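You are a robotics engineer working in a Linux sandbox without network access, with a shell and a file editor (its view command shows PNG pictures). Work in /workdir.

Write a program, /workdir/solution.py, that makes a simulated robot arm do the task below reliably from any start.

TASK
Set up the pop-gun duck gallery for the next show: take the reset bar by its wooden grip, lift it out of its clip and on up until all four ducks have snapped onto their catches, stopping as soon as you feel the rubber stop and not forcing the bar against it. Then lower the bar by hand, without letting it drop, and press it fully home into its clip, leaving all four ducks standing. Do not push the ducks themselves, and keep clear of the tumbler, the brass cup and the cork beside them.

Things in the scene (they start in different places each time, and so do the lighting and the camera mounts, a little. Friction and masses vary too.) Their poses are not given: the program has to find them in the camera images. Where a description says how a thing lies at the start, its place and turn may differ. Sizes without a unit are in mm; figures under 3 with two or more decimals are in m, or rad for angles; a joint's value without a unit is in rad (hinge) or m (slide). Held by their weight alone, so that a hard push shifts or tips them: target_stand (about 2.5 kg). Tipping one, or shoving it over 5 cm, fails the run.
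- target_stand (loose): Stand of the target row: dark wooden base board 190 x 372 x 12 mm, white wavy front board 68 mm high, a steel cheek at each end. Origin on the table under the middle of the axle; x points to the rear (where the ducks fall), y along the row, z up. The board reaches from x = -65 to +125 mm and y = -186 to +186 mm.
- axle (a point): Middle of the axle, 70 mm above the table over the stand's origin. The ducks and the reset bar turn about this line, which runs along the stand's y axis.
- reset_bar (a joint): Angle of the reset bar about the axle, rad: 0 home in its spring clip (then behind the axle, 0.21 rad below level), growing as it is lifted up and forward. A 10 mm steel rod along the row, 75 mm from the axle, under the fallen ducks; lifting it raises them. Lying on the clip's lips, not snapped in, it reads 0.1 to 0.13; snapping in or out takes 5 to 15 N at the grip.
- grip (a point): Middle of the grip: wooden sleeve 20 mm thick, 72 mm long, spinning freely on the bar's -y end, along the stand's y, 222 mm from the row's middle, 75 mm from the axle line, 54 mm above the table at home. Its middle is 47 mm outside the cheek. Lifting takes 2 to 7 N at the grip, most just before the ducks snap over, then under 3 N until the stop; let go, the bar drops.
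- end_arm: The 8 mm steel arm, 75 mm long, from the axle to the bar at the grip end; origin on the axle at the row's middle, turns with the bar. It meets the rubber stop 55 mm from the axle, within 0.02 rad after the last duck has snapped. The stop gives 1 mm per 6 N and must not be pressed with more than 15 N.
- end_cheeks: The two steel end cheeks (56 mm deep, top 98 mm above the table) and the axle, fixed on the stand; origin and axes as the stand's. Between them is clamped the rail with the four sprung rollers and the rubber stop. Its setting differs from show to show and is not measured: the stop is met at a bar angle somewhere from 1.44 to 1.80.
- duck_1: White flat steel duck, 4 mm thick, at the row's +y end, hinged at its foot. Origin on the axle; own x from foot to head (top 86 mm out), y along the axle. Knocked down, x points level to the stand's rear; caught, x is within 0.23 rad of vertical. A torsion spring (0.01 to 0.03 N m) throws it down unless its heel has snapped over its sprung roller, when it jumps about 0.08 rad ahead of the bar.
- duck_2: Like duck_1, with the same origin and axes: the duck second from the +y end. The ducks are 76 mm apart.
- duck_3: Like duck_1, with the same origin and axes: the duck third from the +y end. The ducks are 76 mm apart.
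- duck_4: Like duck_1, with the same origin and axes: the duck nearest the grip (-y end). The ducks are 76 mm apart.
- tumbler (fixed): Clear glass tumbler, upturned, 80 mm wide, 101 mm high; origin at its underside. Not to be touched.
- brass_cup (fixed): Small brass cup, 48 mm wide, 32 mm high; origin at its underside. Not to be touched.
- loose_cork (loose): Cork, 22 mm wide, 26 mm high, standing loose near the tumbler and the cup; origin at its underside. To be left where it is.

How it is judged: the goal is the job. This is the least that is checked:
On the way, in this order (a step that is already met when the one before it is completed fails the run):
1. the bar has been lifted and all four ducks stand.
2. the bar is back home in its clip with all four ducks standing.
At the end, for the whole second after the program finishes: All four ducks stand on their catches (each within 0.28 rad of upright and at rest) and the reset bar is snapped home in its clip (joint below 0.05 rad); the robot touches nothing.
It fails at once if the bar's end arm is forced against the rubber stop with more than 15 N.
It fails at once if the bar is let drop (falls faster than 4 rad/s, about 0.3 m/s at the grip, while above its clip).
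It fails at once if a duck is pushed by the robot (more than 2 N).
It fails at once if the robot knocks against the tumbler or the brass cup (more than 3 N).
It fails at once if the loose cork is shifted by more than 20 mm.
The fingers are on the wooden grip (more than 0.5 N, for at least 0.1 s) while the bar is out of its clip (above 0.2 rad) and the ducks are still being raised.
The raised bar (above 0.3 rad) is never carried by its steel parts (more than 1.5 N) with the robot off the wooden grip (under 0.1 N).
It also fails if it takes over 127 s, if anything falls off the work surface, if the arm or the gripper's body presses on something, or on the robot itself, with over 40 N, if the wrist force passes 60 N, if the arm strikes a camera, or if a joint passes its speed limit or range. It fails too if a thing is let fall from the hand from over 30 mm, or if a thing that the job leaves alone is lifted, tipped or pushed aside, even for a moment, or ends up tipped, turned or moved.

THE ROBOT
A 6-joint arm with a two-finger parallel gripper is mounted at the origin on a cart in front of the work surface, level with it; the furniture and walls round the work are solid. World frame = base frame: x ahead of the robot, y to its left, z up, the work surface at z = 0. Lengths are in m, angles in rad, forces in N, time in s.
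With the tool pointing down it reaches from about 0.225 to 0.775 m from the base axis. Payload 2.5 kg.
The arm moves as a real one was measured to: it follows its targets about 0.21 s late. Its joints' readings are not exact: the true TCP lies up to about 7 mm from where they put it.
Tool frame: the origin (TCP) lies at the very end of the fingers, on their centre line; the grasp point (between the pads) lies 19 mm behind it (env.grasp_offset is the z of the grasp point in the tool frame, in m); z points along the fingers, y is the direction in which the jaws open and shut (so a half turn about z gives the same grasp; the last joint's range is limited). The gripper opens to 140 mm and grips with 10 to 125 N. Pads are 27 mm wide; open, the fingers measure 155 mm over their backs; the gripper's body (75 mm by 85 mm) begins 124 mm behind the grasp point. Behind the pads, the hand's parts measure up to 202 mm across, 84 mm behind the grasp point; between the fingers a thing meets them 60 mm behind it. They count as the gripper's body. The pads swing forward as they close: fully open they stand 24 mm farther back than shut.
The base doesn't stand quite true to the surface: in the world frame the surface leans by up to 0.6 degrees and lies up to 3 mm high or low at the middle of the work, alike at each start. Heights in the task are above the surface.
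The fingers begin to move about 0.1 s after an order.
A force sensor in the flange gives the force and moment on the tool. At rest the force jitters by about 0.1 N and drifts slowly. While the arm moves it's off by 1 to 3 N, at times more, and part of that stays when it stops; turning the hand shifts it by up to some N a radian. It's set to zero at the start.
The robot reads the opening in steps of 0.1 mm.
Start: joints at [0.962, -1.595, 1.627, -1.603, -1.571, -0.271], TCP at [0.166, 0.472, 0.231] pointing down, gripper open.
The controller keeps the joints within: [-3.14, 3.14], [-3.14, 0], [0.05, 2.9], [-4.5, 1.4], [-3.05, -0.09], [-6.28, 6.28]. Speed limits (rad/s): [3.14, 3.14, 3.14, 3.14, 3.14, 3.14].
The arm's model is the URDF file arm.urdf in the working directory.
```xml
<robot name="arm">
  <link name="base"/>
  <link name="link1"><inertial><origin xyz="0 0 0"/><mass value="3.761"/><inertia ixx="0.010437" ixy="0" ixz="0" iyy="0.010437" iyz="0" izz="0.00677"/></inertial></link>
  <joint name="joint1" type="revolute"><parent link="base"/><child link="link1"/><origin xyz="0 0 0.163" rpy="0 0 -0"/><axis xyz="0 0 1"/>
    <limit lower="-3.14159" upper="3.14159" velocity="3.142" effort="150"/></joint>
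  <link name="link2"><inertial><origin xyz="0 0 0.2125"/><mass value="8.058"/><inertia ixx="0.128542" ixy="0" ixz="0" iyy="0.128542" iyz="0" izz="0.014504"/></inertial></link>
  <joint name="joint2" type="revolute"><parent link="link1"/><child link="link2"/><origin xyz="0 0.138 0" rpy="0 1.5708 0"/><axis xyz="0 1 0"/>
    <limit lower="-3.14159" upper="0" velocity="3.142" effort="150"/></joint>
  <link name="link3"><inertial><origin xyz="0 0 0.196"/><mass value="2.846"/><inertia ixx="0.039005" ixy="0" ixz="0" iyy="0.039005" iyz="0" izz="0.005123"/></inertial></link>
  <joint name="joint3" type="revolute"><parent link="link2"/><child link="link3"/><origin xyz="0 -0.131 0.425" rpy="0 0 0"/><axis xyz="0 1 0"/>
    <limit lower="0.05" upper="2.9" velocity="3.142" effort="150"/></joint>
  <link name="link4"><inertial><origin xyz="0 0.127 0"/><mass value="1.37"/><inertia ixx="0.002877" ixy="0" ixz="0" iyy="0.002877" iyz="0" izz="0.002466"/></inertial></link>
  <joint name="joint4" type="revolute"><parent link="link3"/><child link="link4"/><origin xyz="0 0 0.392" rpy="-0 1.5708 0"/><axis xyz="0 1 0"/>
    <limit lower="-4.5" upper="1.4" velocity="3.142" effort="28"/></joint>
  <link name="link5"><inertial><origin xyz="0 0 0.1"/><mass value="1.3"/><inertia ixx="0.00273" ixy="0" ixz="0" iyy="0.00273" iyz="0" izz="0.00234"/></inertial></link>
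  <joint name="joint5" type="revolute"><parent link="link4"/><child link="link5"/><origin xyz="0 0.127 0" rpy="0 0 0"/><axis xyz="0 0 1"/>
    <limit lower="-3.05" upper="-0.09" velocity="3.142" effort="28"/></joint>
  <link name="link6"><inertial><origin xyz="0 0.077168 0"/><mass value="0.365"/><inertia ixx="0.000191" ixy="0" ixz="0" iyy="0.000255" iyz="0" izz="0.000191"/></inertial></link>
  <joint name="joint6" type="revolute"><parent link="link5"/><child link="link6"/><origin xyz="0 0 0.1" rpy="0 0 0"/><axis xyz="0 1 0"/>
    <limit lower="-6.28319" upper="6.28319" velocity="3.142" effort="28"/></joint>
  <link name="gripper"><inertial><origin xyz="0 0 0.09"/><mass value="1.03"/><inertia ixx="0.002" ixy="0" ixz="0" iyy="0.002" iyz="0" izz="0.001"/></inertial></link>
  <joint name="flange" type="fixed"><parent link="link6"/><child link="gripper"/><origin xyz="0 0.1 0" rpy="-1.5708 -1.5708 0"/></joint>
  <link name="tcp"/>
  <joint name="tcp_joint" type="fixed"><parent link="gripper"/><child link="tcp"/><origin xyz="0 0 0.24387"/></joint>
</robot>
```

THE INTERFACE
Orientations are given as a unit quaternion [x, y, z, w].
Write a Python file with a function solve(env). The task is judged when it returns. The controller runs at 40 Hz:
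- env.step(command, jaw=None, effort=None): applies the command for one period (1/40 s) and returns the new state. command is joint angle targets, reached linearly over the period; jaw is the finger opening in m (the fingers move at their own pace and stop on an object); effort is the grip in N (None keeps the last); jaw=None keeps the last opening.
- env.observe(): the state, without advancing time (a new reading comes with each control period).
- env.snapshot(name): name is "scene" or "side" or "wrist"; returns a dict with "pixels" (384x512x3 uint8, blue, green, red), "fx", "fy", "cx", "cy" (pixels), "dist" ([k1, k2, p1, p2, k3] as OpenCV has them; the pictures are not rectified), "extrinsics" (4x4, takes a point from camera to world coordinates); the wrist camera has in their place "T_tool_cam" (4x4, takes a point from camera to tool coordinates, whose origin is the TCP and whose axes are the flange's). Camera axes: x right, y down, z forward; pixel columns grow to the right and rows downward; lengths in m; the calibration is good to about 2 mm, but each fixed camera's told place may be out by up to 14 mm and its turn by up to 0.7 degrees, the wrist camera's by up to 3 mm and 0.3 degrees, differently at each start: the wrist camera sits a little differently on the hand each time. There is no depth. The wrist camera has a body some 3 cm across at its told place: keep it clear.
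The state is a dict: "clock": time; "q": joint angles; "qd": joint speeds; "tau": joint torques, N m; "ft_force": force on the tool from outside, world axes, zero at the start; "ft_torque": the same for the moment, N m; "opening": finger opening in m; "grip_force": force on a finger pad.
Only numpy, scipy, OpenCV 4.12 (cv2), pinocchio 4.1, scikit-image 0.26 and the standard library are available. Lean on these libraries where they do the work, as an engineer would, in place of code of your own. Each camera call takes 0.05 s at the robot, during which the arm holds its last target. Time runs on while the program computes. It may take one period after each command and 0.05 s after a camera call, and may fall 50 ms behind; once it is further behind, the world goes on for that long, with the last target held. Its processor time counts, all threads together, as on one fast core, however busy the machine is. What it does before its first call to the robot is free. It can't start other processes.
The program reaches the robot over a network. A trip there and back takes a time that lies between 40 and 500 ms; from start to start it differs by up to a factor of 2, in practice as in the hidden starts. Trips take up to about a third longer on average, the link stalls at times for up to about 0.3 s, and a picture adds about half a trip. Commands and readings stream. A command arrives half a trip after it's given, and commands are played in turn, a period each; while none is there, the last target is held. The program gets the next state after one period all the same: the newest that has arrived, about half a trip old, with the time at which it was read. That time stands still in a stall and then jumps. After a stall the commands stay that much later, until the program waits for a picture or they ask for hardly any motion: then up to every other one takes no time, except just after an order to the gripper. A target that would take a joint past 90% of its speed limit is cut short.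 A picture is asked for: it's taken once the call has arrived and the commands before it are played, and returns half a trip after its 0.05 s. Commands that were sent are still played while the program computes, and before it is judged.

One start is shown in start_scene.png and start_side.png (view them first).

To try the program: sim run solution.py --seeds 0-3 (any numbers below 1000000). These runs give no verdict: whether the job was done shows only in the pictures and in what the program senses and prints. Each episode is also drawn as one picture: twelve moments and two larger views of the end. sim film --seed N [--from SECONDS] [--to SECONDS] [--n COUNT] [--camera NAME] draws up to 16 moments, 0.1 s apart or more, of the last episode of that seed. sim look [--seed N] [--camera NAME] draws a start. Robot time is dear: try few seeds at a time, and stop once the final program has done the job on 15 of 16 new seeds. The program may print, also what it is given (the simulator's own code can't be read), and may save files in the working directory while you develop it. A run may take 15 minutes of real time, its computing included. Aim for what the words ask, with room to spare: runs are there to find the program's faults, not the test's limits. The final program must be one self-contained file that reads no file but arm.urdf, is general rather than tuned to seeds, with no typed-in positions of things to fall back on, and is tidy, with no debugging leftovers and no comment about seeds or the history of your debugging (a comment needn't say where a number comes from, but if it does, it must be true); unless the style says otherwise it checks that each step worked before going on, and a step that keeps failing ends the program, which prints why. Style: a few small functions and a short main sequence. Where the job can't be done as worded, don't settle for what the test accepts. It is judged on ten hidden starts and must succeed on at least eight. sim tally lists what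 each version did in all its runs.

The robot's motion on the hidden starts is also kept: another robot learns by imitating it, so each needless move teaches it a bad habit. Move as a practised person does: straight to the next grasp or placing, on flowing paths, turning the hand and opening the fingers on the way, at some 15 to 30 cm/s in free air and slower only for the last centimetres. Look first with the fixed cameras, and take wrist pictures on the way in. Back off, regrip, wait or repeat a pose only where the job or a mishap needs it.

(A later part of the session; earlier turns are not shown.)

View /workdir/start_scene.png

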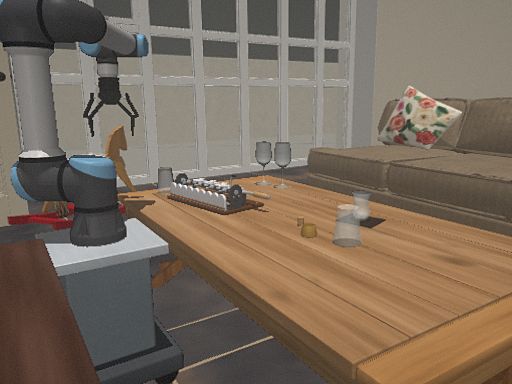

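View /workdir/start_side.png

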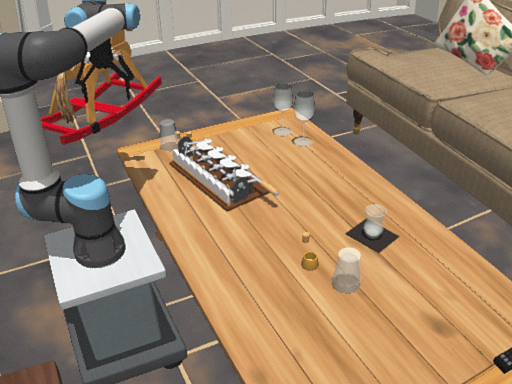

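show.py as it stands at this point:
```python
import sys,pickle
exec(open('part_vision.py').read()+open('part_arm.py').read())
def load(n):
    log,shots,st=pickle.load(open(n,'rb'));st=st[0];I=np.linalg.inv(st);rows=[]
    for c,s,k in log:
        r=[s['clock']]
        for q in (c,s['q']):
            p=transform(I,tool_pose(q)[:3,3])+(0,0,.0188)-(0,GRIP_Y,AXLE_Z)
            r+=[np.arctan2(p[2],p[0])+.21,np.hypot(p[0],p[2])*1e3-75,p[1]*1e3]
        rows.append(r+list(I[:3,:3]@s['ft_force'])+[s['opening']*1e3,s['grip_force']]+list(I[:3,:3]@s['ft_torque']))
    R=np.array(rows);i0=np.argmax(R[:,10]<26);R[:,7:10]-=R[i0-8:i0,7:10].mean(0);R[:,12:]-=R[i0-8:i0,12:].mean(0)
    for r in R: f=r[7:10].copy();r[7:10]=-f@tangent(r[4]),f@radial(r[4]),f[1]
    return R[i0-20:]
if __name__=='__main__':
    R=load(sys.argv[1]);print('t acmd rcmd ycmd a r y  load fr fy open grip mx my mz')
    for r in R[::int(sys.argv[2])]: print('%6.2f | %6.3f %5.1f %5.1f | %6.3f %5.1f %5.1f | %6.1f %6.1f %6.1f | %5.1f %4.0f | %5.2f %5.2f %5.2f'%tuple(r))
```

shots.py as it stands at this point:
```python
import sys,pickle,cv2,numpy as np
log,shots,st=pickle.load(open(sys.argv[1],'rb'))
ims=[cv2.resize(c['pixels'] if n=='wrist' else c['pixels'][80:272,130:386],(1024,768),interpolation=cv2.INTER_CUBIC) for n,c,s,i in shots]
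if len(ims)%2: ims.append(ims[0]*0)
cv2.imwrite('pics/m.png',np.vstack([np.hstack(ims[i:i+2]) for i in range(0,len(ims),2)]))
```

```bash
cd /workdir; python3 - <<'E'
s=open('part_exp.py').read()
i=s.index("    a=0;w=0")
s=s[:i]+'''    a=0;w=0;off=np.zeros(2);I=np.linalg.inv(st)
    def go(a):
        p=transform(I,tool_pose(arm.state['q'])[:3,3])-(0,GRIP_Y,AXLE_Z+env.grasp_offset)
        am=np.arctan2(p[2],p[0])+.21;f=st[:3,:3].T@(arm.force(.05)-f0)
        want=8*np.clip((a-.3)/.9,0,1)
        tgt=np.array([np.hypot(p[0],p[2])-.075+.04e-3*f@radial(am)-.12e-3*want,p[1]+.03e-3*f[1]])
        off[:]+=(tgt-off)*PERIOD/.25
        arm.step(transform(st,bar_point(a,GRIP_Y+off[1],.075+off[0])+(0,0,env.grasp_offset)),yaw)
    while a<stop+.05:
        vv=.02 if a<.15 else .05 if a<stop-.3 else .003
        w+=np.clip(vv-w,-.003,.003);a+=w*PERIOD/.075;go(a)
        f=st[:3,:3].T@(arm.force(.1)-f0)
        if np.linalg.norm(f)>30 or (a>1.3 and -f@tangent(a)>9):print('force',a,f);break
    arm.hold(1);w=0
    env.snapshot('wrist');env.snapshot('side')
    while a>-.005:
        vv=.015 if a<.3 else .06
        w+=np.clip(vv-w,-.003,.003);a-=w*PERIOD/.075;go(a)
    arm.hold(1);arm.hold(.5,jaw=.05)
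    arm.move(P(0)+(0,0,.05),P(0)+(0,0,.11),yaw,.15);arm.hold(.1)
    env.snapshot('wrist');env.snapshot('side')
'''
open('part_exp.py','w').write(s)
E
cat part_vision.py part_arm.py part_exp.py logwrap.py > exp.py; sim run exp.py --seeds 0; python3 show.py data/run_70136597.pkl 3 | head -230;  python3 shots.py data/run_70136597.pkl;cp data/run_70136597.pkl data/exp2.pkl
```

View /workdir/pics/m.png

```text
seed 0: ran (27.0 s, 0.07 s of it while the program computed)
  peaks (forces smoothed over 0.04 s; joint_speed as a share of its limit): {'wrist_N': 8.15, 'joint_speed': 0.26}
  printed:
    (np.float64(1.7499999999999925), np.float32(4.166399), np.float32(5.0207367))
    LOG data/run_70136597.pkl
seed 0 drawn, picture: /workdir/pics/film_11_0.png
1 run
t acmd rcmd ycmd a r y  load fr fy open grip mx my mz
  6.70 |  0.000  -0.0   0.0 |  0.000  -0.0   0.0 |   -0.0    0.0   -0.1 |  50.0    0 | -0.00 -0.01 -0.00
  6.78 |  0.000  -0.0   0.0 | -0.000   0.0  -0.0 |   -0.1   -0.1    0.1 |  50.0    0 |  0.00  0.01 -0.00
  6.87 |  0.000  -0.0   0.0 | -0.000   0.0   0.0 |    0.1   -0.1   -0.1 |  50.0    0 |  0.01  0.00  0.01
  6.95 |  0.000  -0.0   0.0 | -0.000   0.0   0.0 |   -0.2   -0.1    0.0 |  50.0    0 | -0.00  0.00  0.00
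  7.00 |  0.000  -0.0   0.0 | -0.000  -0.0   0.0 |   -0.0   -0.0    0.2 |  50.0    0 |  0.00 -0.00  0.01
  7.10 |  0.000  -0.0   0.0 | -0.000   0.0  -0.0 |   -0.0   -0.0    0.1 |  50.0    0 | -0.00  0.00  0.01
  7.17 |  0.000  -0.0   0.0 | -0.000   0.0  -0.0 |   -0.1    0.0   -0.0 |  36.0    0 |  0.01  0.00 -0.00
  7.25 |  0.000  -0.0   0.0 | -0.000  -0.1  -0.0 |   -3.3   -2.6    0.6 |  18.4   27 |  0.31  0.75  0.00
  7.33 |  0.000  -0.0   0.0 |  0.001  -0.1  -0.0 |   -1.6   -1.7    0.5 |  18.4   26 |  0.16  0.56  0.00
  7.39 |  0.000  -0.0   0.0 |  0.001  -0.1  -0.0 |   -1.4   -1.9    0.4 |  18.4   26 |  0.14  0.55 -0.00
  7.47 |  0.000  -0.0   0.0 |  0.001  -0.1  -0.0 |   -1.3   -1.7    0.4 |  18.4   26 |  0.15  0.54 -0.00
  7.53 |  0.000  -0.0   0.0 |  0.001  -0.1   0.0 |   -1.3   -1.8    0.4 |  18.4   26 |  0.15  0.55  0.01
  7.62 |  0.000  -0.0   0.0 |  0.001  -0.1   0.0 |   -1.5   -1.9    0.5 |  18.4   26 |  0.15  0.55 -0.00
  7.70 |  0.000  -0.0   0.0 |  0.001  -0.1   0.0 |   -1.5   -1.9    0.3 |  18.4   26 |  0.15  0.54 -0.01
  7.76 |  0.000  -0.0   0.0 |  0.001  -0.1  -0.0 |   -1.3   -1.7    0.5 |  18.4   26 |  0.15  0.54 -0.00
  7.84 |  0.000  -0.0   0.0 |  0.001  -0.1  -0.0 |   -1.4   -1.7    0.4 |  18.4   26 |  0.15  0.55  0.00
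  7.92 |  0.018  -0.1   0.0 |  0.001  -0.1  -0.0 |   -1.5   -1.8    0.4 |  18.4   26 |  0.15  0.55 -0.00
  7.99 |  0.045  -0.1   0.0 |  0.001  -0.1  -0.0 |   -1.3   -1.7    0.3 |  18.4   26 |  0.15  0.55  0.00
  8.07 |  0.068  -0.1   0.0 |  0.001  -0.1  -0.0 |   -1.4   -1.5    0.6 |  18.4   26 |  0.14  0.54 -0.01
  8.15 |  0.088  -0.1   0.0 |  0.001  -0.1  -0.0 |   -1.5   -1.7    0.6 |  18.4   26 |  0.15  0.55  0.00
  8.22 |  0.108  -0.1   0.0 |  0.001  -0.1   0.0 |   -1.5   -1.7    0.3 |  18.4   26 |  0.15  0.54  0.00
  8.28 |  0.128  -0.1   0.0 |  0.002  -0.1  -0.0 |   -0.2   -0.9    0.2 |  18.4   26 |  0.06  0.41  0.01
  8.38 |  0.148  -0.2   0.0 |  0.006  -0.3   0.0 |    6.6    2.1   -1.4 |  18.4   26 | -0.38 -0.24  0.00
  8.44 |  0.168  -0.2   0.0 |  0.014  -0.4   0.1 |    8.0    2.4   -1.7 |  18.4   26 | -0.54 -0.44 -0.00
  8.53 |  0.193  -0.2   0.0 |  0.034  -0.4   0.1 |    6.9    1.9   -1.3 |  18.4   26 | -0.43 -0.34 -0.01
  8.59 |  0.234  -0.2   0.0 |  0.052  -0.4   0.1 |    6.1    1.3   -1.0 |  18.4   26 | -0.33 -0.21  0.00
  8.68 |  0.284  -0.2   0.0 |  0.076  -0.4   0.1 |    4.5    0.1   -1.1 |  18.4   26 | -0.22 -0.03  0.00
  8.73 |  0.343  -0.1   0.0 |  0.093  -0.4   0.0 |    3.1    0.2   -0.5 |  18.4   26 | -0.15  0.09 -0.01
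  8.82 |  0.393  -0.2   0.0 |  0.117  -0.4   0.0 |    2.8   -1.1    0.2 |  18.4   26 | -0.05  0.25 -0.01
  8.89 |  0.443  -0.2   0.0 |  0.136  -0.4   0.1 |    4.5   -0.1   -0.6 |  18.4   26 | -0.22 -0.07 -0.01
  8.97 |  0.493  -0.3   0.0 |  0.157  -0.4   0.0 |    5.4    0.1   -1.9 |  18.4   26 | -0.36 -0.28  0.00
  9.04 |  0.543  -0.4   0.0 |  0.185  -0.5   0.1 |    5.9    0.1   -1.7 |  18.4   26 | -0.37 -0.35  0.00
  9.12 |  0.593  -0.4   0.0 |  0.228  -0.5   0.0 |    5.5    0.6   -1.3 |  18.4   26 | -0.38 -0.42  0.00
  9.18 |  0.643  -0.5   0.0 |  0.264  -0.6  -0.0 |    5.0    0.3   -1.5 |  18.4   26 | -0.40 -0.34 -0.00
  9.25 |  0.693  -0.6  -0.0 |  0.305  -0.6  -0.0 |    5.2   -0.1   -1.6 |  18.4   26 | -0.45 -0.31  0.00
  9.34 |  0.743  -0.7  -0.0 |  0.362  -0.6  -0.0 |    5.9    1.0   -1.2 |  18.4   26 | -0.45 -0.41 -0.01
  9.41 |  0.793  -0.8  -0.0 |  0.405  -0.7  -0.0 |    5.6   -0.7   -1.6 |  18.4   26 | -0.47 -0.43  0.00
  9.45 |  0.843  -0.9  -0.0 |  0.432  -0.7  -0.0 |    5.6   -0.4   -1.5 |  18.4   26 | -0.44 -0.45  0.01
  9.57 |  0.893  -1.0  -0.0 |  0.510  -0.8  -0.0 |    5.4   -0.3   -1.6 |  18.4   26 | -0.41 -0.58  0.00
  9.64 |  0.943  -1.1  -0.0 |  0.560  -0.8  -0.0 |    5.4    0.4   -2.4 |  18.4   26 | -0.40 -0.66 -0.00
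  9.72 |  0.993  -1.2  -0.1 |  0.615  -0.9  -0.0 |    5.7   -0.4   -1.7 |  18.4   26 | -0.32 -0.69 -0.01
  9.78 |  1.043  -1.3  -0.0 |  0.650  -0.9  -0.0 |    5.3   -0.6   -1.7 |  18.4   26 | -0.32 -0.71  0.01
  9.88 |  1.093  -1.4  -0.0 |  0.703  -1.0  -0.0 |    5.0   -0.6   -1.2 |  18.4   26 | -0.32 -0.70 -0.01
  9.93 |  1.143  -1.5  -0.0 |  0.738  -1.1  -0.0 |    4.5   -1.1   -1.2 |  18.4   26 | -0.30 -0.68 -0.02
 10.02 |  1.193  -1.7  -0.0 |  0.791  -1.2  -0.0 |    5.0   -2.2   -0.9 |  18.4   26 | -0.27 -0.69 -0.03
 10.09 |  1.243  -1.8  -0.0 |  0.840  -1.3  -0.0 |    4.8   -0.6   -0.2 |  18.4   26 | -0.21 -0.72 -0.05
 10.17 |  1.293  -1.9  -0.0 |  0.889  -1.4  -0.0 |    5.4   -1.2   -0.2 |  18.4   26 | -0.22 -0.76 -0.05
 10.24 |  1.343  -2.1  -0.0 |  0.939  -1.5  -0.0 |    4.5   -1.4   -0.4 |  18.4   26 | -0.19 -0.75 -0.05
 10.32 |  1.393  -2.2  -0.0 |  0.995  -1.6  -0.0 |    4.4   -1.0   -0.6 |  18.4   26 | -0.17 -0.76 -0.06
 10.38 |  1.443  -2.3  -0.0 |  1.033  -1.7  -0.0 |    4.4   -2.0   -0.5 |  18.4   26 | -0.15 -0.76 -0.06
 10.45 |  1.493  -2.4   0.0 |  1.078  -1.7  -0.0 |    4.7   -2.1    0.4 |  18.4   26 | -0.12 -0.78 -0.09
 10.55 |  1.538  -2.6   0.0 |  1.145  -2.0   0.0 |    3.9   -1.5   -0.3 |  18.4   26 | -0.08 -0.78 -0.10
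 10.62 |  1.567  -2.7   0.0 |  1.189  -2.0   0.0 |    4.0   -1.2   -0.5 |  18.4   26 | -0.03 -0.83 -0.11
 10.67 |  1.587  -2.8   0.0 |  1.222  -2.1   0.0 |    4.4   -0.4   -0.8 |  18.4   26 | -0.04 -0.86 -0.11
 10.77 |  1.598  -3.0   0.0 |  1.289  -2.2   0.1 |    3.0   -1.3    0.0 |  18.4   26 |  0.03 -0.89 -0.14
 10.84 |  1.600  -3.1   0.0 |  1.339  -2.3   0.1 |    3.4   -0.7    0.2 |  18.4   26 |  0.08 -0.93 -0.16
 10.93 |  1.594  -3.2   0.0 |  1.394  -2.3   0.1 |    3.6   -1.3    0.1 |  18.4   26 |  0.13 -0.99 -0.17
 10.97 |  1.597  -3.2   0.1 |  1.421  -2.4   0.1 |    4.1   -0.3    0.6 |  18.4   26 |  0.16 -1.05 -0.19
 11.07 |  1.600  -3.2   0.0 |  1.483  -2.3   0.1 |    3.1    1.0    0.6 |  18.6   26 |  0.24 -1.10 -0.19
 11.13 |  1.603  -3.2   0.1 |  1.516  -2.3   0.1 |    2.5    2.2    0.3 |  18.6   26 |  0.34 -1.15 -0.20
 11.22 |  1.606  -3.2   0.1 |  1.548  -2.3   0.0 |    2.9   -0.9    0.4 |  18.6   26 |  0.10 -1.14 -0.25
 11.30 |  1.609  -3.4   0.0 |  1.571  -2.6   0.0 |    2.7   -0.3   -0.3 |  18.6   26 |  0.03 -1.15 -0.33
 11.38 |  1.612  -3.5   0.0 |  1.581  -2.7   0.0 |    3.1   -0.3   -0.3 |  18.6   27 |  0.03 -1.23 -0.36
 11.45 |  1.615  -3.6   0.0 |  1.586  -2.8   0.0 |    3.4   -0.0   -0.0 |  18.6   27 |  0.02 -1.28 -0.38
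 11.52 |  1.618  -3.6   0.0 |  1.589  -2.8   0.0 |    3.6    0.3    0.0 |  18.6   27 |  0.02 -1.32 -0.39
 11.59 |  1.621  -3.7   0.0 |  1.592  -2.8   0.0 |    3.7    0.7    0.3 |  18.6   27 |  0.02 -1.33 -0.39
 11.67 |  1.624  -3.7   0.0 |  1.595  -2.9   0.0 |    3.6    0.4   -0.2 |  18.6   27 |  0.01 -1.32 -0.39
 11.73 |  1.627  -3.7   0.0 |  1.598  -2.9   0.0 |    4.3    0.7   -0.1 |  18.6   27 |  0.02 -1.36 -0.40
 11.82 |  1.630  -3.8   0.0 |  1.601  -2.9   0.0 |    4.3    0.9   -0.0 |  18.6   27 |  0.06 -1.40 -0.42
 11.90 |  1.633  -3.8   0.0 |  1.603  -3.0   0.0 |    4.7    1.4    0.0 |  18.6   27 |  0.08 -1.45 -0.42
 11.96 |  1.636  -3.8   0.0 |  1.605  -3.0   0.0 |    5.0    1.7    0.2 |  18.6   27 |  0.11 -1.48 -0.45
 12.04 |  1.639  -3.9   0.0 |  1.608  -3.1   0.0 |    4.6    1.9    0.0 |  18.6   27 |  0.10 -1.50 -0.45
 12.12 |  1.642  -3.9   0.0 |  1.611  -3.1   0.0 |    5.0    2.1    0.2 |  18.6   27 |  0.12 -1.52 -0.46
 12.20 |  1.645  -4.0   0.0 |  1.614  -3.1   0.0 |    4.9    2.3    0.2 |  18.6   27 |  0.11 -1.54 -0.47
 12.27 |  1.648  -4.0   0.0 |  1.617  -3.2   0.0 |    4.4    2.2    0.2 |  18.6   27 |  0.13 -1.54 -0.48
 12.33 |  1.651  -4.0   0.0 |  1.619  -3.2  -0.0 |    4.6    2.8    0.7 |  18.6   27 |  0.14 -1.54 -0.48
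 12.42 |  1.654  -4.0   0.0 |  1.623  -3.2  -0.0 |    4.2    2.3    0.6 |  18.6   27 |  0.13 -1.55 -0.48
 12.49 |  1.657  -4.0   0.0 |  1.625  -3.2  -0.0 |    4.8    3.1    0.7 |  18.6   27 |  0.15 -1.59 -0.50
 12.57 |  1.660  -4.1   0.0 |  1.628  -3.3  -0.0 |    4.9    2.8    0.8 |  18.6   27 |  0.15 -1.60 -0.50
 12.64 |  1.663  -4.1   0.0 |  1.631  -3.3  -0.0 |    4.9    3.2    0.7 |  18.6   27 |  0.15 -1.61 -0.53
 12.72 |  1.666  -4.1   0.0 |  1.634  -3.3  -0.0 |    5.0    2.8    0.8 |  18.6   27 |  0.16 -1.63 -0.52
 12.78 |  1.669  -4.1   0.0 |  1.637  -3.3  -0.0 |    5.1    3.3    0.9 |  18.6   27 |  0.16 -1.65 -0.54
 12.87 |  1.672  -4.1  -0.0 |  1.640  -3.3  -0.0 |    5.2    3.3    0.6 |  18.6   27 |  0.15 -1.66 -0.55
 12.92 |  1.675  -4.2  -0.0 |  1.642  -3.4  -0.0 |    5.1    3.2    0.4 |  18.6   27 |  0.13 -1.66 -0.55
 13.02 |  1.678  -4.2  -0.0 |  1.646  -3.4  -0.0 |    5.7    3.3    0.2 |  18.6   27 |  0.13 -1.69 -0.56
 13.08 |  1.681  -4.2  -0.0 |  1.648  -3.4  -0.1 |    5.6    3.8    0.4 |  18.6   27 |  0.14 -1.69 -0.57
 13.16 |  1.684  -4.2  -0.0 |  1.651  -3.4  -0.1 |    5.5    3.5    0.3 |  18.6   27 |  0.13 -1.70 -0.58
 13.25 |  1.687  -4.2  -0.0 |  1.655  -3.5  -0.1 |    5.3    3.4    0.2 |  18.6   28 |  0.13 -1.70 -0.58
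 13.32 |  1.690  -4.3  -0.0 |  1.657  -3.5  -0.1 |    5.2    3.4   -0.3 |  18.6   28 |  0.12 -1.70 -0.59
 13.40 |  1.693  -4.3  -0.1 |  1.660  -3.5  -0.1 |    4.7    3.4    0.1 |  18.6   28 |  0.13 -1.70 -0.59
 13.47 |  1.696  -4.3  -0.1 |  1.664  -3.5  -0.1 |    4.5    3.3    0.2 |  18.6   28 |  0.14 -1.70 -0.61
 13.54 |  1.699  -4.3  -0.1 |  1.666  -3.5  -0.1 |    4.5    3.4    0.6 |  18.6   28 |  0.16 -1.72 -0.62
 13.62 |  1.702  -4.3  -0.1 |  1.669  -3.5  -0.1 |    4.8    3.3    0.3 |  18.6   28 |  0.15 -1.72 -0.62
 13.70 |  1.705  -4.4  -0.1 |  1.672  -3.6  -0.1 |    5.0    3.2    0.0 |  18.6   28 |  0.14 -1.73 -0.62
 13.78 |  1.708  -4.4  -0.1 |  1.675  -3.6  -0.1 |    5.2    3.3    0.2 |  18.6   28 |  0.15 -1.76 -0.65
 13.84 |  1.711  -4.4  -0.1 |  1.678  -3.6  -0.1 |    5.2    3.2    0.1 |  18.6   28 |  0.17 -1.76 -0.66
 13.92 |  1.714  -4.4  -0.1 |  1.681  -3.6  -0.1 |    4.8    3.4    0.4 |  18.6   28 |  0.17 -1.77 -0.66
 14.00 |  1.717  -4.4  -0.1 |  1.684  -3.6  -0.1 |    5.1    3.6    0.7 |  18.6   28 |  0.17 -1.77 -0.67
 14.06 |  1.720  -4.4  -0.1 |  1.686  -3.6  -0.1 |    4.9    3.5    0.9 |  18.6   28 |  0.17 -1.78 -0.68
 14.14 |  1.723  -4.5  -0.1 |  1.689  -3.7  -0.1 |    5.1    3.3    0.8 |  18.6   28 |  0.19 -1.79 -0.68
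 14.21 |  1.726  -4.5  -0.1 |  1.692  -3.7  -0.1 |    5.1    3.9    0.7 |  18.6   28 |  0.19 -1.80 -0.68
 14.29 |  1.729  -4.5  -0.1 |  1.695  -3.7  -0.1 |    5.1    3.8    1.0 |  18.6   28 |  0.21 -1.81 -0.69
 14.38 |  1.732  -4.5  -0.1 |  1.698  -3.7  -0.1 |    5.0    4.1    0.6 |  18.6   28 |  0.21 -1.82 -0.69
 14.45 |  1.735  -4.5  -0.1 |  1.701  -3.7  -0.1 |    5.0    4.1    0.4 |  18.6   28 |  0.21 -1.85 -0.70
 14.52 |  1.738  -4.5  -0.1 |  1.703  -3.7  -0.2 |    5.1    4.2    0.5 |  18.6   28 |  0.21 -1.84 -0.70
 14.60 |  1.741  -4.5  -0.1 |  1.707  -3.7  -0.2 |    5.3    4.3    0.5 |  18.6   28 |  0.21 -1.87 -0.72
 14.68 |  1.744  -4.5  -0.1 |  1.709  -3.7  -0.2 |    5.5    3.9    0.5 |  18.6   29 |  0.23 -1.88 -0.72
 14.74 |  1.747  -4.5  -0.1 |  1.712  -3.7  -0.2 |    5.4    3.8    0.4 |  18.6   29 |  0.22 -1.90 -0.72
 14.82 |  1.750  -4.5  -0.2 |  1.715  -3.7  -0.2 |    5.5    4.0    0.4 |  18.6   29 |  0.22 -1.91 -0.73
 14.88 |  1.753  -4.5  -0.2 |  1.717  -3.7  -0.2 |    5.7    4.1    0.2 |  18.6   29 |  0.22 -1.92 -0.73
 14.96 |  1.756  -4.5  -0.2 |  1.720  -3.7  -0.2 |    5.7    4.1    0.6 |  18.6   29 |  0.23 -1.92 -0.75
 15.05 |  1.759  -4.5  -0.2 |  1.724  -3.7  -0.2 |    5.7    4.4    0.2 |  18.6   29 |  0.23 -1.93 -0.75
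 15.11 |  1.762  -4.5  -0.2 |  1.726  -3.7  -0.2 |    5.7    4.3    0.5 |  18.6   29 |  0.23 -1.93 -0.75
 15.20 |  1.765  -4.5  -0.2 |  1.730  -3.7  -0.2 |    5.3    4.6    0.1 |  18.6   29 |  0.23 -1.94 -0.76
 15.25 |  1.768  -4.5  -0.2 |  1.732  -3.8  -0.2 |    5.6    4.7    0.4 |  18.6   29 |  0.23 -1.95 -0.77
 15.32 |  1.771  -4.5  -0.2 |  1.734  -3.7  -0.2 |    5.8    4.6    0.0 |  18.6   29 |  0.23 -1.96 -0.77
 15.42 |  1.774  -4.5  -0.2 |  1.738  -3.7  -0.2 |    5.2    4.3    0.0 |  18.6   29 |  0.23 -1.97 -0.77
 15.49 |  1.777  -4.5  -0.2 |  1.741  -3.8  -0.2 |    5.5    4.3    0.1 |  18.6   29 |  0.22 -1.96 -0.78
 15.57 |  1.780  -4.5  -0.2 |  1.744  -3.7  -0.3 |    5.7    4.5   -0.3 |  18.6   29 |  0.21 -1.99 -0.79
 15.64 |  1.783  -4.5  -0.2 |  1.747  -3.8  -0.3 |    6.4    4.1   -0.0 |  18.6   29 |  0.23 -2.00 -0.80
 15.71 |  1.786  -4.5  -0.2 |  1.749  -3.8  -0.3 |    6.7    4.5    0.5 |  18.6   29 |  0.23 -2.03 -0.80
 15.78 |  1.789  -4.5  -0.3 |  1.752  -3.8  -0.3 |    6.7    4.0    0.4 |  18.6   29 |  0.24 -2.04 -0.81
 15.88 |  1.792  -4.5  -0.3 |  1.756  -3.8  -0.3 |    6.2    4.3    0.5 |  18.6   30 |  0.25 -2.03 -0.82
 15.92 |  1.795  -4.5  -0.3 |  1.757  -3.8  -0.3 |    6.2    4.1    0.7 |  18.6   30 |  0.25 -2.03 -0.82
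 16.00 |  1.798  -4.5  -0.3 |  1.761  -3.8  -0.3 |    6.4    4.3    0.9 |  18.6   30 |  0.26 -2.04 -0.83
 16.09 |  1.801  -4.5  -0.3 |  1.764  -3.8  -0.3 |    6.3    4.4    1.0 |  18.6   30 |  0.27 -2.04 -0.85
 16.16 |  1.804  -4.5  -0.3 |  1.767  -3.8  -0.3 |    6.3    4.1    1.1 |  18.6   30 |  0.27 -2.06 -0.86
 16.24 |  1.800  -4.5  -0.3 |  1.770  -3.8  -0.3 |    6.3    4.6    0.8 |  18.6   30 |  0.26 -2.06 -0.85
 16.32 |  1.800  -4.5  -0.3 |  1.773  -3.7  -0.4 |    6.0    4.6    1.0 |  18.6   30 |  0.27 -2.06 -0.85
 16.38 |  1.800  -4.5  -0.3 |  1.775  -3.8  -0.4 |    5.9    4.7    0.8 |  18.6   30 |  0.26 -2.06 -0.87
 16.40 |  1.800  -4.5  -0.3 |  1.776  -3.8  -0.4 |    5.8    4.6    0.7 |  18.6   30 |  0.27 -2.06 -0.86
 16.54 |  1.800  -4.5  -0.3 |  1.782  -3.7  -0.4 |    6.6    4.5    0.9 |  18.6   30 |  0.27 -2.10 -0.89
 16.62 |  1.800  -4.5  -0.3 |  1.784  -3.7  -0.4 |    6.5    4.6    0.9 |  18.6   30 |  0.25 -2.10 -0.90
 16.68 |  1.800  -4.5  -0.3 |  1.785  -3.7  -0.4 |    6.4    4.2    1.2 |  18.6   30 |  0.27 -2.11 -0.89
 16.76 |  1.800  -4.5  -0.3 |  1.785  -3.8  -0.4 |    6.5    4.4    1.3 |  18.6   30 |  0.26 -2.10 -0.89
 16.84 |  1.800  -4.5  -0.3 |  1.785  -3.8  -0.4 |    6.7    4.3    1.1 |  18.6   30 |  0.27 -2.12 -0.90
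 16.89 |  1.800  -4.5  -0.3 |  1.785  -3.8  -0.4 |    6.6    4.3    1.0 |  18.6   30 |  0.26 -2.11 -0.89
 16.99 |  1.800  -4.5  -0.3 |  1.785  -3.8  -0.4 |    6.5    4.5    1.0 |  18.6   30 |  0.27 -2.12 -0.90
 17.07 |  1.800  -4.5  -0.3 |  1.785  -3.8  -0.4 |    6.4    4.3    1.4 |  18.6   30 |  0.26 -2.11 -0.89
 17.15 |  1.800  -4.5  -0.3 |  1.785  -3.8  -0.4 |    6.3    4.3    0.9 |  18.6   30 |  0.27 -2.11 -0.89
 18.31 |  1.789  -4.5  -0.3 |  1.785  -3.8  -0.4 |    6.4    4.6    0.9 |  18.6   30 |  0.27 -2.11 -0.89
 18.40 |  1.765  -4.5  -0.3 |  1.785  -3.8  -0.4 |    6.7    4.3    1.0 |  18.6   30 |  0.28 -2.11 -0.89
 18.47 |  1.732  -4.5  -0.3 |  1.785  -3.8  -0.4 |    6.6    4.2    0.9 |  18.6   30 |  0.26 -2.11 -0.89
 18.53 |  1.690  -4.5  -0.3 |  1.785  -3.8  -0.4 |    6.6    4.4    1.0 |  18.6   30 |  0.27 -2.11 -0.90
 18.62 |  1.639  -4.4  -0.3 |  1.785  -3.8  -0.4 |    6.5    4.1    1.0 |  18.6   30 |  0.27 -2.11 -0.89
 18.69 |  1.579  -4.4  -0.3 |  1.785  -3.8  -0.4 |    6.2    4.3    1.0 |  18.6   30 |  0.28 -2.06 -0.89
 18.76 |  1.510  -4.3  -0.3 |  1.782  -3.8  -0.3 |    5.5    3.8    1.4 |  18.6   30 |  0.36 -1.91 -0.88
 18.85 |  1.450  -4.4  -0.3 |  1.769  -3.9  -0.3 |    4.7    1.9    0.5 |  18.6   30 |  0.20 -1.62 -0.88
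 18.89 |  1.390  -4.5  -0.3 |  1.760  -4.0  -0.4 |    4.7    1.0   -0.3 |  18.6   30 |  0.09 -1.42 -0.86
 18.99 |  1.330  -4.8  -0.3 |  1.728  -4.4  -0.4 |    1.7   -2.9   -1.5 |  18.6   30 | -0.23 -0.68 -0.84
 19.07 |  1.270  -5.1  -0.4 |  1.695  -4.8  -0.4 |    0.5   -5.0   -2.0 |  18.6   29 | -0.43 -0.33 -0.80
 19.12 |  1.210  -5.4  -0.4 |  1.665  -4.9  -0.4 |    0.6   -4.3   -0.4 |  18.6   29 | -0.26 -0.31 -0.74
 19.22 |  1.150  -5.6  -0.3 |  1.592  -5.1  -0.3 |    0.7   -5.1    0.1 |  18.4   27 | -0.19 -0.17 -0.56
 19.29 |  1.090  -5.8  -0.3 |  1.533  -5.2  -0.3 |    0.5   -7.0   -0.8 |  18.4   26 | -0.23 -0.07 -0.46
 19.37 |  1.030  -5.9  -0.3 |  1.474  -5.4  -0.3 |    0.6   -7.7   -1.4 |  18.4   26 | -0.23  0.02 -0.37
 19.45 |  0.970  -6.1  -0.3 |  1.406  -5.6  -0.2 |    1.4   -6.1   -0.2 |  18.4   26 | -0.16  0.05 -0.32
 19.52 |  0.910  -6.2  -0.3 |  1.353  -5.8  -0.3 |    1.9   -5.5   -0.3 |  18.4   26 | -0.13  0.08 -0.29
 19.58 |  0.850  -6.4  -0.3 |  1.299  -6.1  -0.3 |    2.7   -5.6    0.2 |  18.4   26 | -0.13  0.11 -0.27
 19.67 |  0.790  -6.6  -0.3 |  1.231  -6.4  -0.3 |    1.7   -5.9    0.1 |  18.4   26 | -0.16  0.18 -0.25
 19.75 |  0.730  -6.7  -0.3 |  1.164  -6.6  -0.3 |    2.0   -5.8   -0.6 |  18.4   26 | -0.19  0.20 -0.22
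 19.80 |  0.670  -6.9  -0.3 |  1.124  -6.7  -0.3 |    2.5   -5.4   -0.4 |  18.4   26 | -0.22  0.20 -0.20
 19.88 |  0.610  -7.0  -0.3 |  1.056  -6.9  -0.3 |    2.5   -5.9   -0.6 |  18.4   26 | -0.22  0.23 -0.18
 19.97 |  0.550  -7.1  -0.3 |  0.989  -7.0  -0.3 |    2.4   -4.7   -1.0 |  18.4   26 | -0.25  0.26 -0.17
 20.04 |  0.490  -7.2  -0.3 |  0.928  -7.2  -0.3 |    2.6   -4.7   -0.2 |  18.4   26 | -0.23  0.26 -0.17
 20.11 |  0.430  -7.3  -0.3 |  0.875  -7.4  -0.3 |    3.4   -4.1   -1.4 |  18.4   26 | -0.29  0.27 -0.15
 20.20 |  0.370  -7.4  -0.3 |  0.803  -7.5  -0.3 |    3.4   -4.0   -1.1 |  18.4   26 | -0.28  0.29 -0.15
 20.27 |  0.310  -7.5  -0.3 |  0.751  -7.6  -0.3 |    4.0   -4.1   -1.5 |  18.4   26 | -0.30  0.29 -0.14
 20.35 |  0.251  -7.5  -0.3 |  0.685  -7.8  -0.3 |    3.6   -4.0   -1.6 |  18.4   26 | -0.32  0.32 -0.13
 20.39 |  0.195  -7.6  -0.3 |  0.652  -7.8  -0.3 |    3.4   -2.9   -1.1 |  18.4   26 | -0.29  0.30 -0.14
 20.48 |  0.156  -7.8  -0.3 |  0.578  -8.0  -0.3 |    4.4   -2.5   -1.2 |  18.4   26 | -0.32  0.27 -0.13
 20.57 |  0.126  -7.9  -0.3 |  0.511  -8.0  -0.3 |    4.1   -2.6   -0.9 |  18.4   26 | -0.32  0.31 -0.13
 20.64 |  0.105  -8.0  -0.3 |  0.451  -8.1  -0.3 |    5.0   -2.0   -1.7 |  18.4   26 | -0.35  0.28 -0.13
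 20.72 |  0.093  -8.1  -0.3 |  0.390  -8.2  -0.3 |    4.3   -1.8   -0.9 |  18.4   26 | -0.32  0.26 -0.13
 20.80 |  0.085  -8.2  -0.3 |  0.323  -8.2  -0.3 |    3.9   -2.1   -1.3 |  18.4   26 | -0.34  0.22 -0.13
 20.85 |  0.070  -8.2  -0.3 |  0.284  -8.2  -0.3 |    3.7   -1.1   -1.7 |  18.4   26 | -0.37  0.09 -0.13
 20.93 |  0.055  -8.2  -0.3 |  0.225  -8.2  -0.3 |    5.5   -0.9   -1.3 |  18.4   26 | -0.38 -0.05 -0.13
 21.02 |  0.040  -8.2  -0.3 |  0.173  -8.2  -0.3 |    4.2    0.4   -0.9 |  18.4   26 | -0.41 -0.24 -0.14
 21.09 |  0.025  -8.2  -0.4 |  0.144  -8.2  -0.4 |    4.4    1.4   -2.0 |  18.4   26 | -0.51 -0.36 -0.13
 21.14 |  0.010  -8.1  -0.4 |  0.127  -8.2  -0.4 |    1.2    0.7   -1.1 |  18.4   26 | -0.39 -0.30 -0.15
 21.23 | -0.005  -8.1  -0.4 |  0.108  -8.1  -0.4 |   -0.7    0.2   -0.8 |  18.4   26 | -0.22 -0.10 -0.15
 21.31 | -0.020  -8.1  -0.4 |  0.096  -8.1  -0.4 |   -1.3   -1.2    0.2 |  18.4   26 | -0.08  0.03 -0.15
 21.38 | -0.010  -8.1  -0.4 |  0.083  -8.1  -0.4 |   -1.6   -0.1   -0.2 |  18.4   26 | -0.12 -0.17 -0.15
 21.46 | -0.010  -8.1  -0.4 |  0.066  -8.1  -0.4 |    0.7    0.8    0.4 |  18.4   26 | -0.16 -0.38 -0.15
 21.55 | -0.010  -8.1  -0.4 |  0.047  -8.1  -0.4 |    1.8    1.7    0.0 |  18.4   26 | -0.21 -0.61 -0.16
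 21.61 | -0.010  -8.1  -0.4 |  0.035  -8.1  -0.4 |    2.8    2.5   -0.6 |  18.4   26 | -0.27 -0.73 -0.16
 21.70 | -0.010  -8.1  -0.4 |  0.015  -8.1  -0.4 |    3.7    3.1   -1.0 |  18.4   26 | -0.32 -0.89 -0.15
 21.77 | -0.010  -8.1  -0.4 | -0.001  -8.1  -0.4 |    4.1    3.7   -0.4 |  18.4   26 | -0.34 -0.82 -0.17
 21.85 | -0.010  -8.1  -0.4 | -0.013  -8.2  -0.4 |    4.2    3.8   -0.9 |  18.4   26 | -0.41 -0.79 -0.17
 21.92 | -0.010  -8.1  -0.4 | -0.016  -8.1  -0.4 |    4.0    3.2   -1.0 |  18.4   26 | -0.40 -0.76 -0.17
 21.99 | -0.010  -8.1  -0.4 | -0.016  -8.1  -0.4 |    4.2    3.4   -1.0 |  18.4   26 | -0.39 -0.76 -0.19
 22.07 | -0.010  -8.1  -0.4 | -0.016  -8.2  -0.4 |    4.0    3.4   -1.0 |  18.4   26 | -0.37 -0.74 -0.18
 22.14 | -0.010  -8.1  -0.4 | -0.016  -8.1  -0.4 |    4.1    3.4   -0.9 |  18.4   26 | -0.39 -0.75 -0.18
 22.19 | -0.010  -8.1  -0.4 | -0.016  -8.1  -0.4 |    4.3    3.4   -0.8 |  18.4   26 | -0.39 -0.75 -0.17
 22.28 | -0.010  -8.1  -0.4 | -0.016  -8.1  -0.4 |    4.4    3.4   -1.0 |  18.4   26 | -0.38 -0.75 -0.17
 22.35 | -0.010  -8.1  -0.4 | -0.016  -8.1  -0.4 |    4.4    3.3   -0.7 |  18.4   26 | -0.39 -0.75 -0.18
 22.45 | -0.010  -8.1  -0.4 | -0.016  -8.1  -0.4 |    4.3    3.3   -0.9 |  18.4   26 | -0.38 -0.75 -0.18
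 22.52 | -0.010  -8.1  -0.4 | -0.016  -8.1  -0.4 |    4.3    3.2   -0.7 |  18.4   26 | -0.39 -0.74 -0.18
 22.60 | -0.010  -8.1  -0.4 | -0.016  -8.1  -0.4 |    4.3    3.3   -0.8 |  18.4   26 | -0.39 -0.75 -0.18
 22.65 | -0.010  -8.1  -0.4 | -0.016  -8.1  -0.4 |    4.2    3.3   -1.1 |  18.4   26 | -0.39 -0.75 -0.17
 22.75 | -0.010  -8.1  -0.4 | -0.016  -8.1  -0.4 |    4.4    3.4   -0.8 |  18.4   26 | -0.39 -0.75 -0.17
 22.82 | -0.010  -8.1  -0.4 | -0.017  -8.2  -0.4 |    0.6   -0.0    0.4 |  20.9    0 | -0.00  0.06 -0.00
 22.90 | -0.010  -8.1  -0.4 | -0.011  -8.1  -0.4 |   -0.7   -0.4    0.4 |  40.8    0 |  0.03  0.02 -0.01
 22.98 | -0.003  -8.2  -0.4 | -0.010  -8.1  -0.4 |   -0.7   -0.2    0.4 |  49.9    0 |  0.02  0.01  0.00
 23.02 |  0.033  -8.3  -0.4 | -0.010  -8.1  -0.4 |   -0.8   -0.4    0.2 |  50.0    0 |  0.01  0.01  0.00
 23.11 |  0.120  -8.1  -0.3 | -0.010  -8.1  -0.4 |   -0.7   -0.4    0.1 |  50.0    0 |  0.01  0.02  0.00
 23.18 |  0.256  -7.1  -0.2 | -0.010  -8.2  -0.4 |   -0.7   -0.6    0.1 |  50.0    0 |  0.01  0.01  0.00
 23.27 |  0.417  -4.3  -0.1 | -0.010  -8.1  -0.4 |   -0.5   -0.2    0.1 |  50.0    0 |  0.01  0.01  0.01
 23.35 |  0.570   0.2  -0.0 | -0.009  -8.1  -0.4 |   -0.6   -0.3    0.2 |  50.0    0 |  0.01  0.01 -0.00
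 23.39 |  0.699   5.8   0.1 | -0.008  -8.2  -0.4 |   -0.2   -0.5    0.2 |  50.0    0 |  0.01  0.02 -0.00
 23.48 |  0.806  12.1   0.1 |  0.006  -8.2  -0.3 |    0.1   -0.3    0.1 |  50.0    0 |  0.03  0.02 -0.00
 23.56 |  0.899  19.0   0.1 |  0.051  -8.4  -0.3 |    0.8    0.6   -0.2 |  50.0    0 |  0.00  0.01  0.00
 23.63 |  0.980  26.6   0.1 |  0.128  -8.2  -0.3 |    1.1   -0.6   -0.4 |  50.0    0 | -0.02  0.04  0.01
 23.73 |  1.048  34.3   0.1 |  0.268  -7.0  -0.2 |    0.8   -0.6   -0.4 |  50.0    0 | -0.01  0.01  0.01
 23.79 |  1.096  40.8   0.1 |  0.391  -4.9  -0.2 |    0.4    0.2    0.5 |  50.0    0 |  0.01 -0.00 -0.00
 23.88 |  1.123  44.9   0.1 |  0.545  -0.6  -0.2 |   -0.3   -0.4   -0.2 |  50.0    0 | -0.01  0.02 -0.00
 23.94 |  1.131  46.3   0.0 |  0.657   3.9  -0.1 |    0.6    0.3    0.3 |  50.0    0 |  0.03  0.00 -0.01
 24.02 |  1.128  45.8   0.0 |  0.770   9.8  -0.1 |    0.9   -0.8    0.2 |  50.0    0 | -0.01 -0.02 -0.01
 24.06 |  1.123  45.0   0.0 |  0.826  13.5  -0.1 |    1.0   -1.8   -0.2 |  50.0    0 | -0.02  0.00  0.01
 24.06 |  1.120  44.5  -0.0 |  0.826  13.5  -0.1 |    1.0   -1.8   -0.2 |  50.0    0 | -0.02  0.00  0.01
 24.06 |  1.120  44.5   0.0 |  0.826  13.5  -0.1 |    1.0   -1.8   -0.2 |  50.0    0 | -0.02  0.00  0.01
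```

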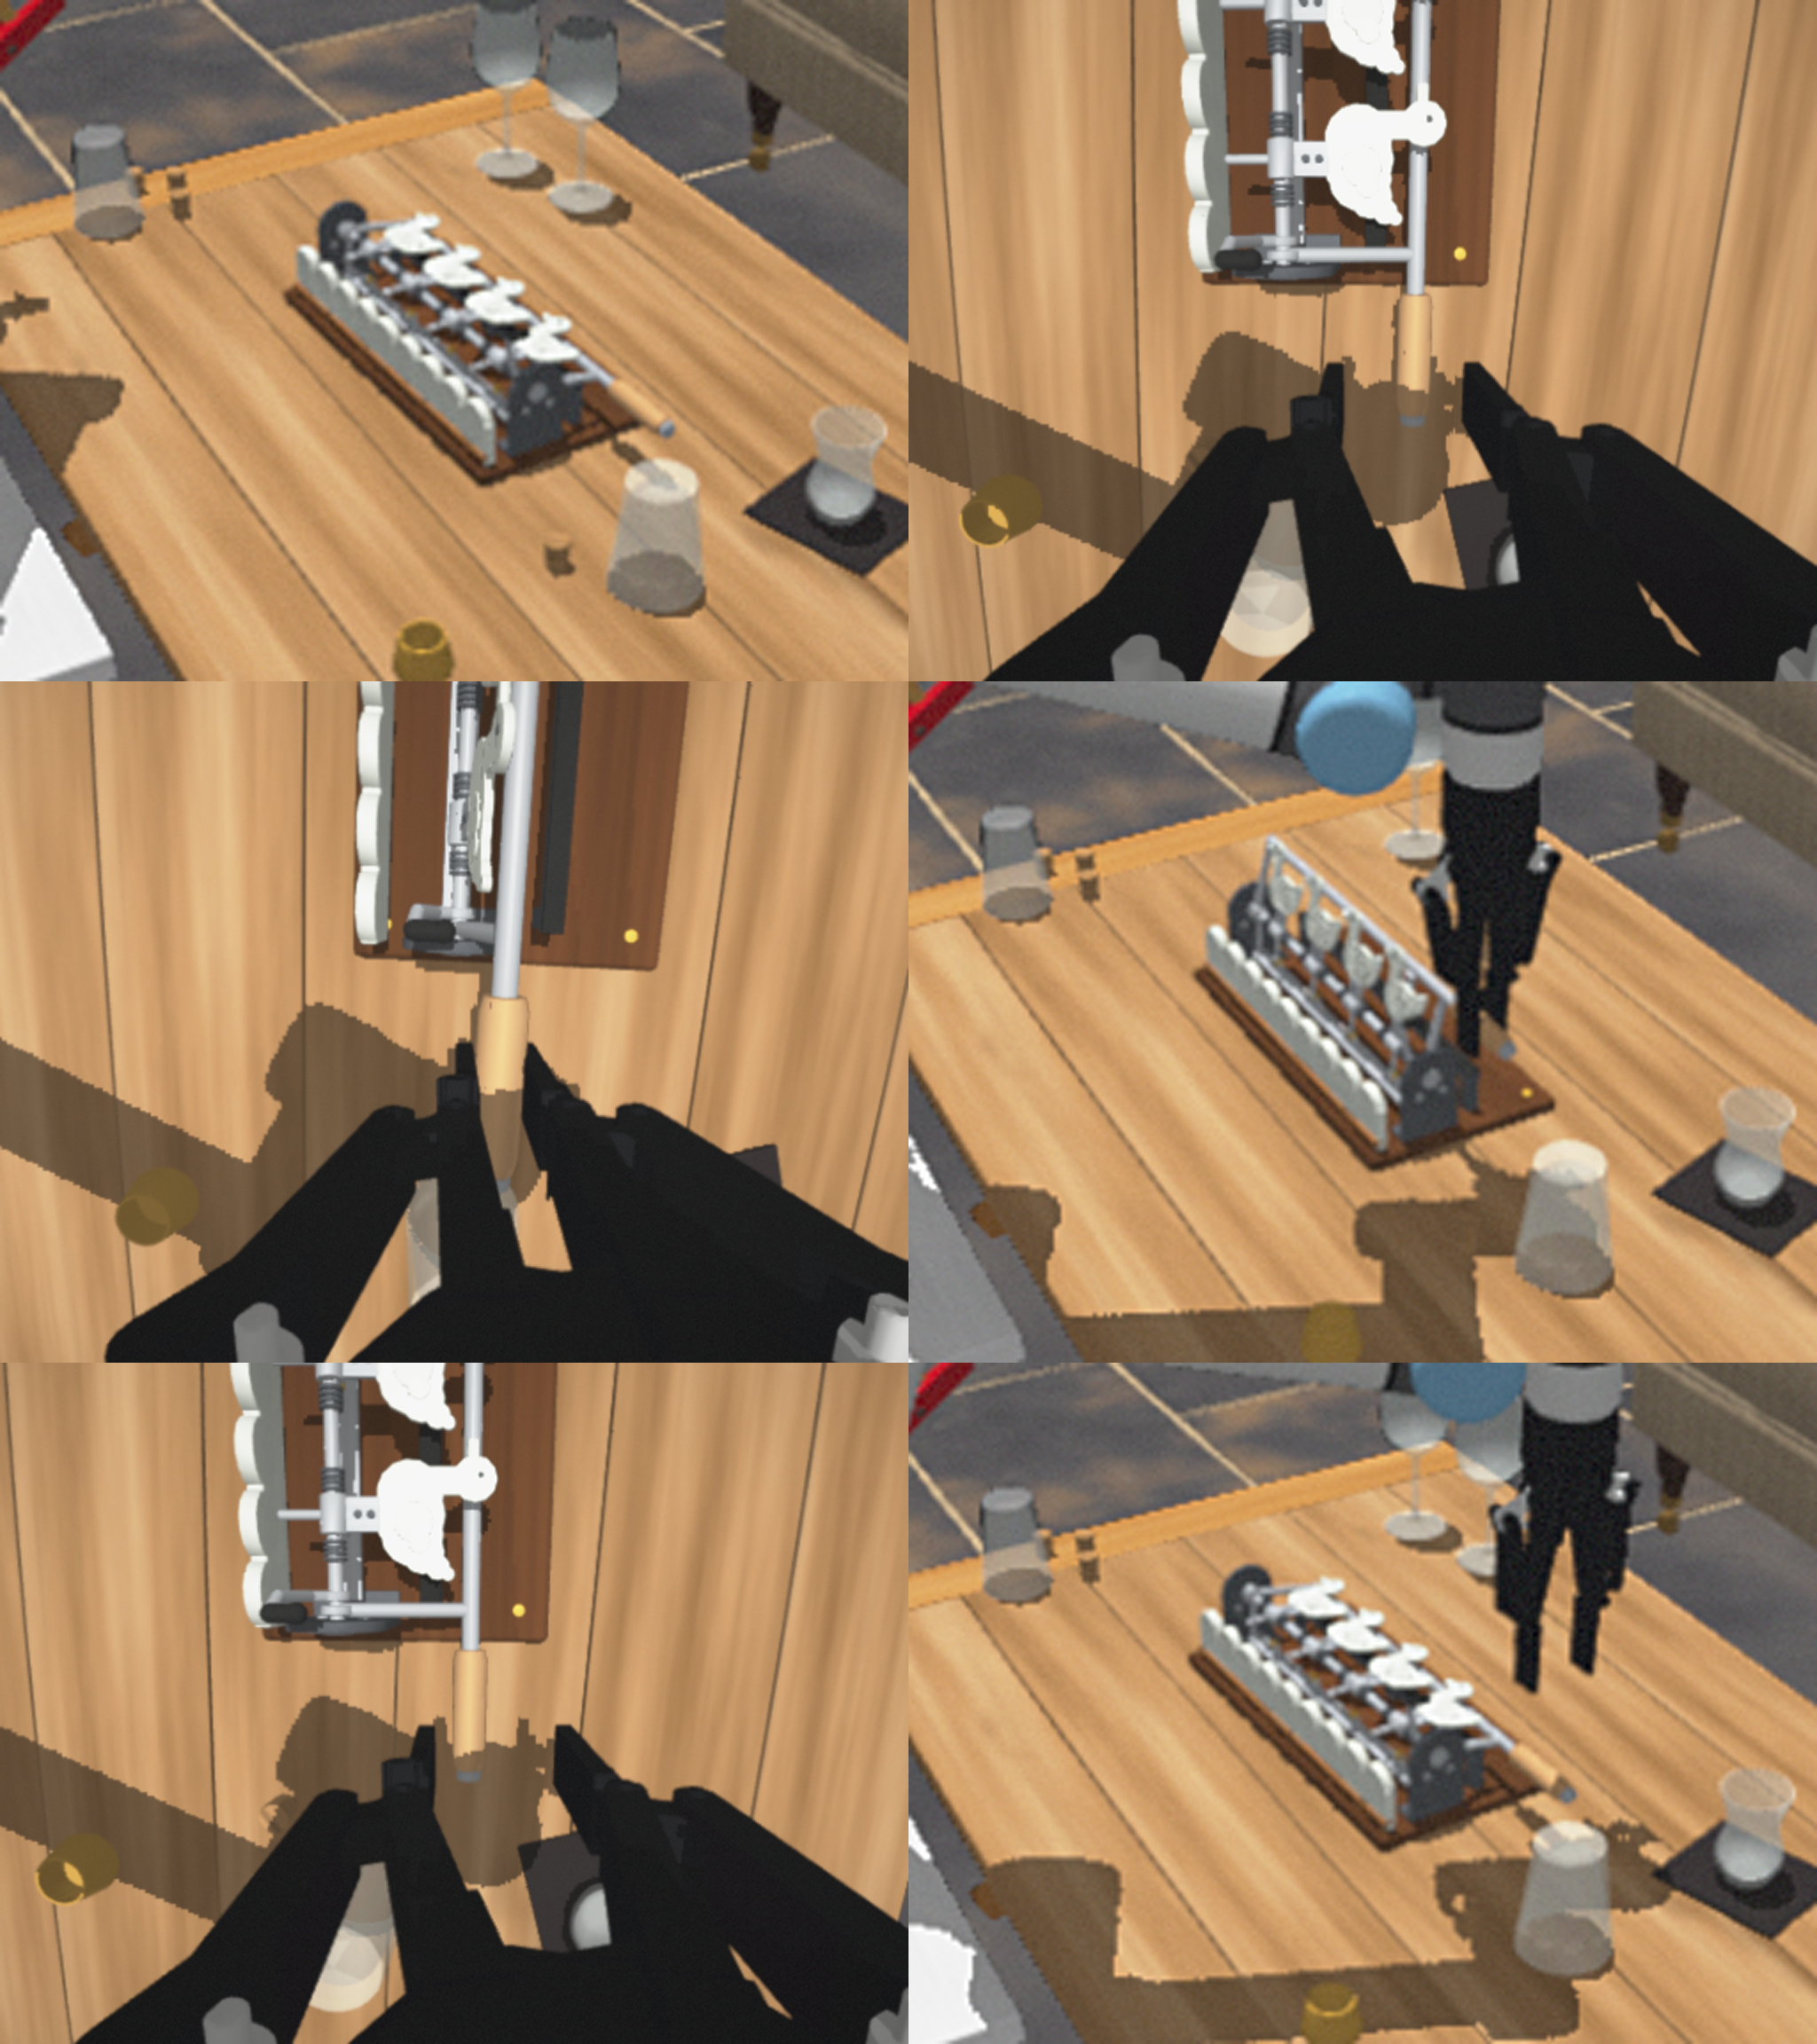

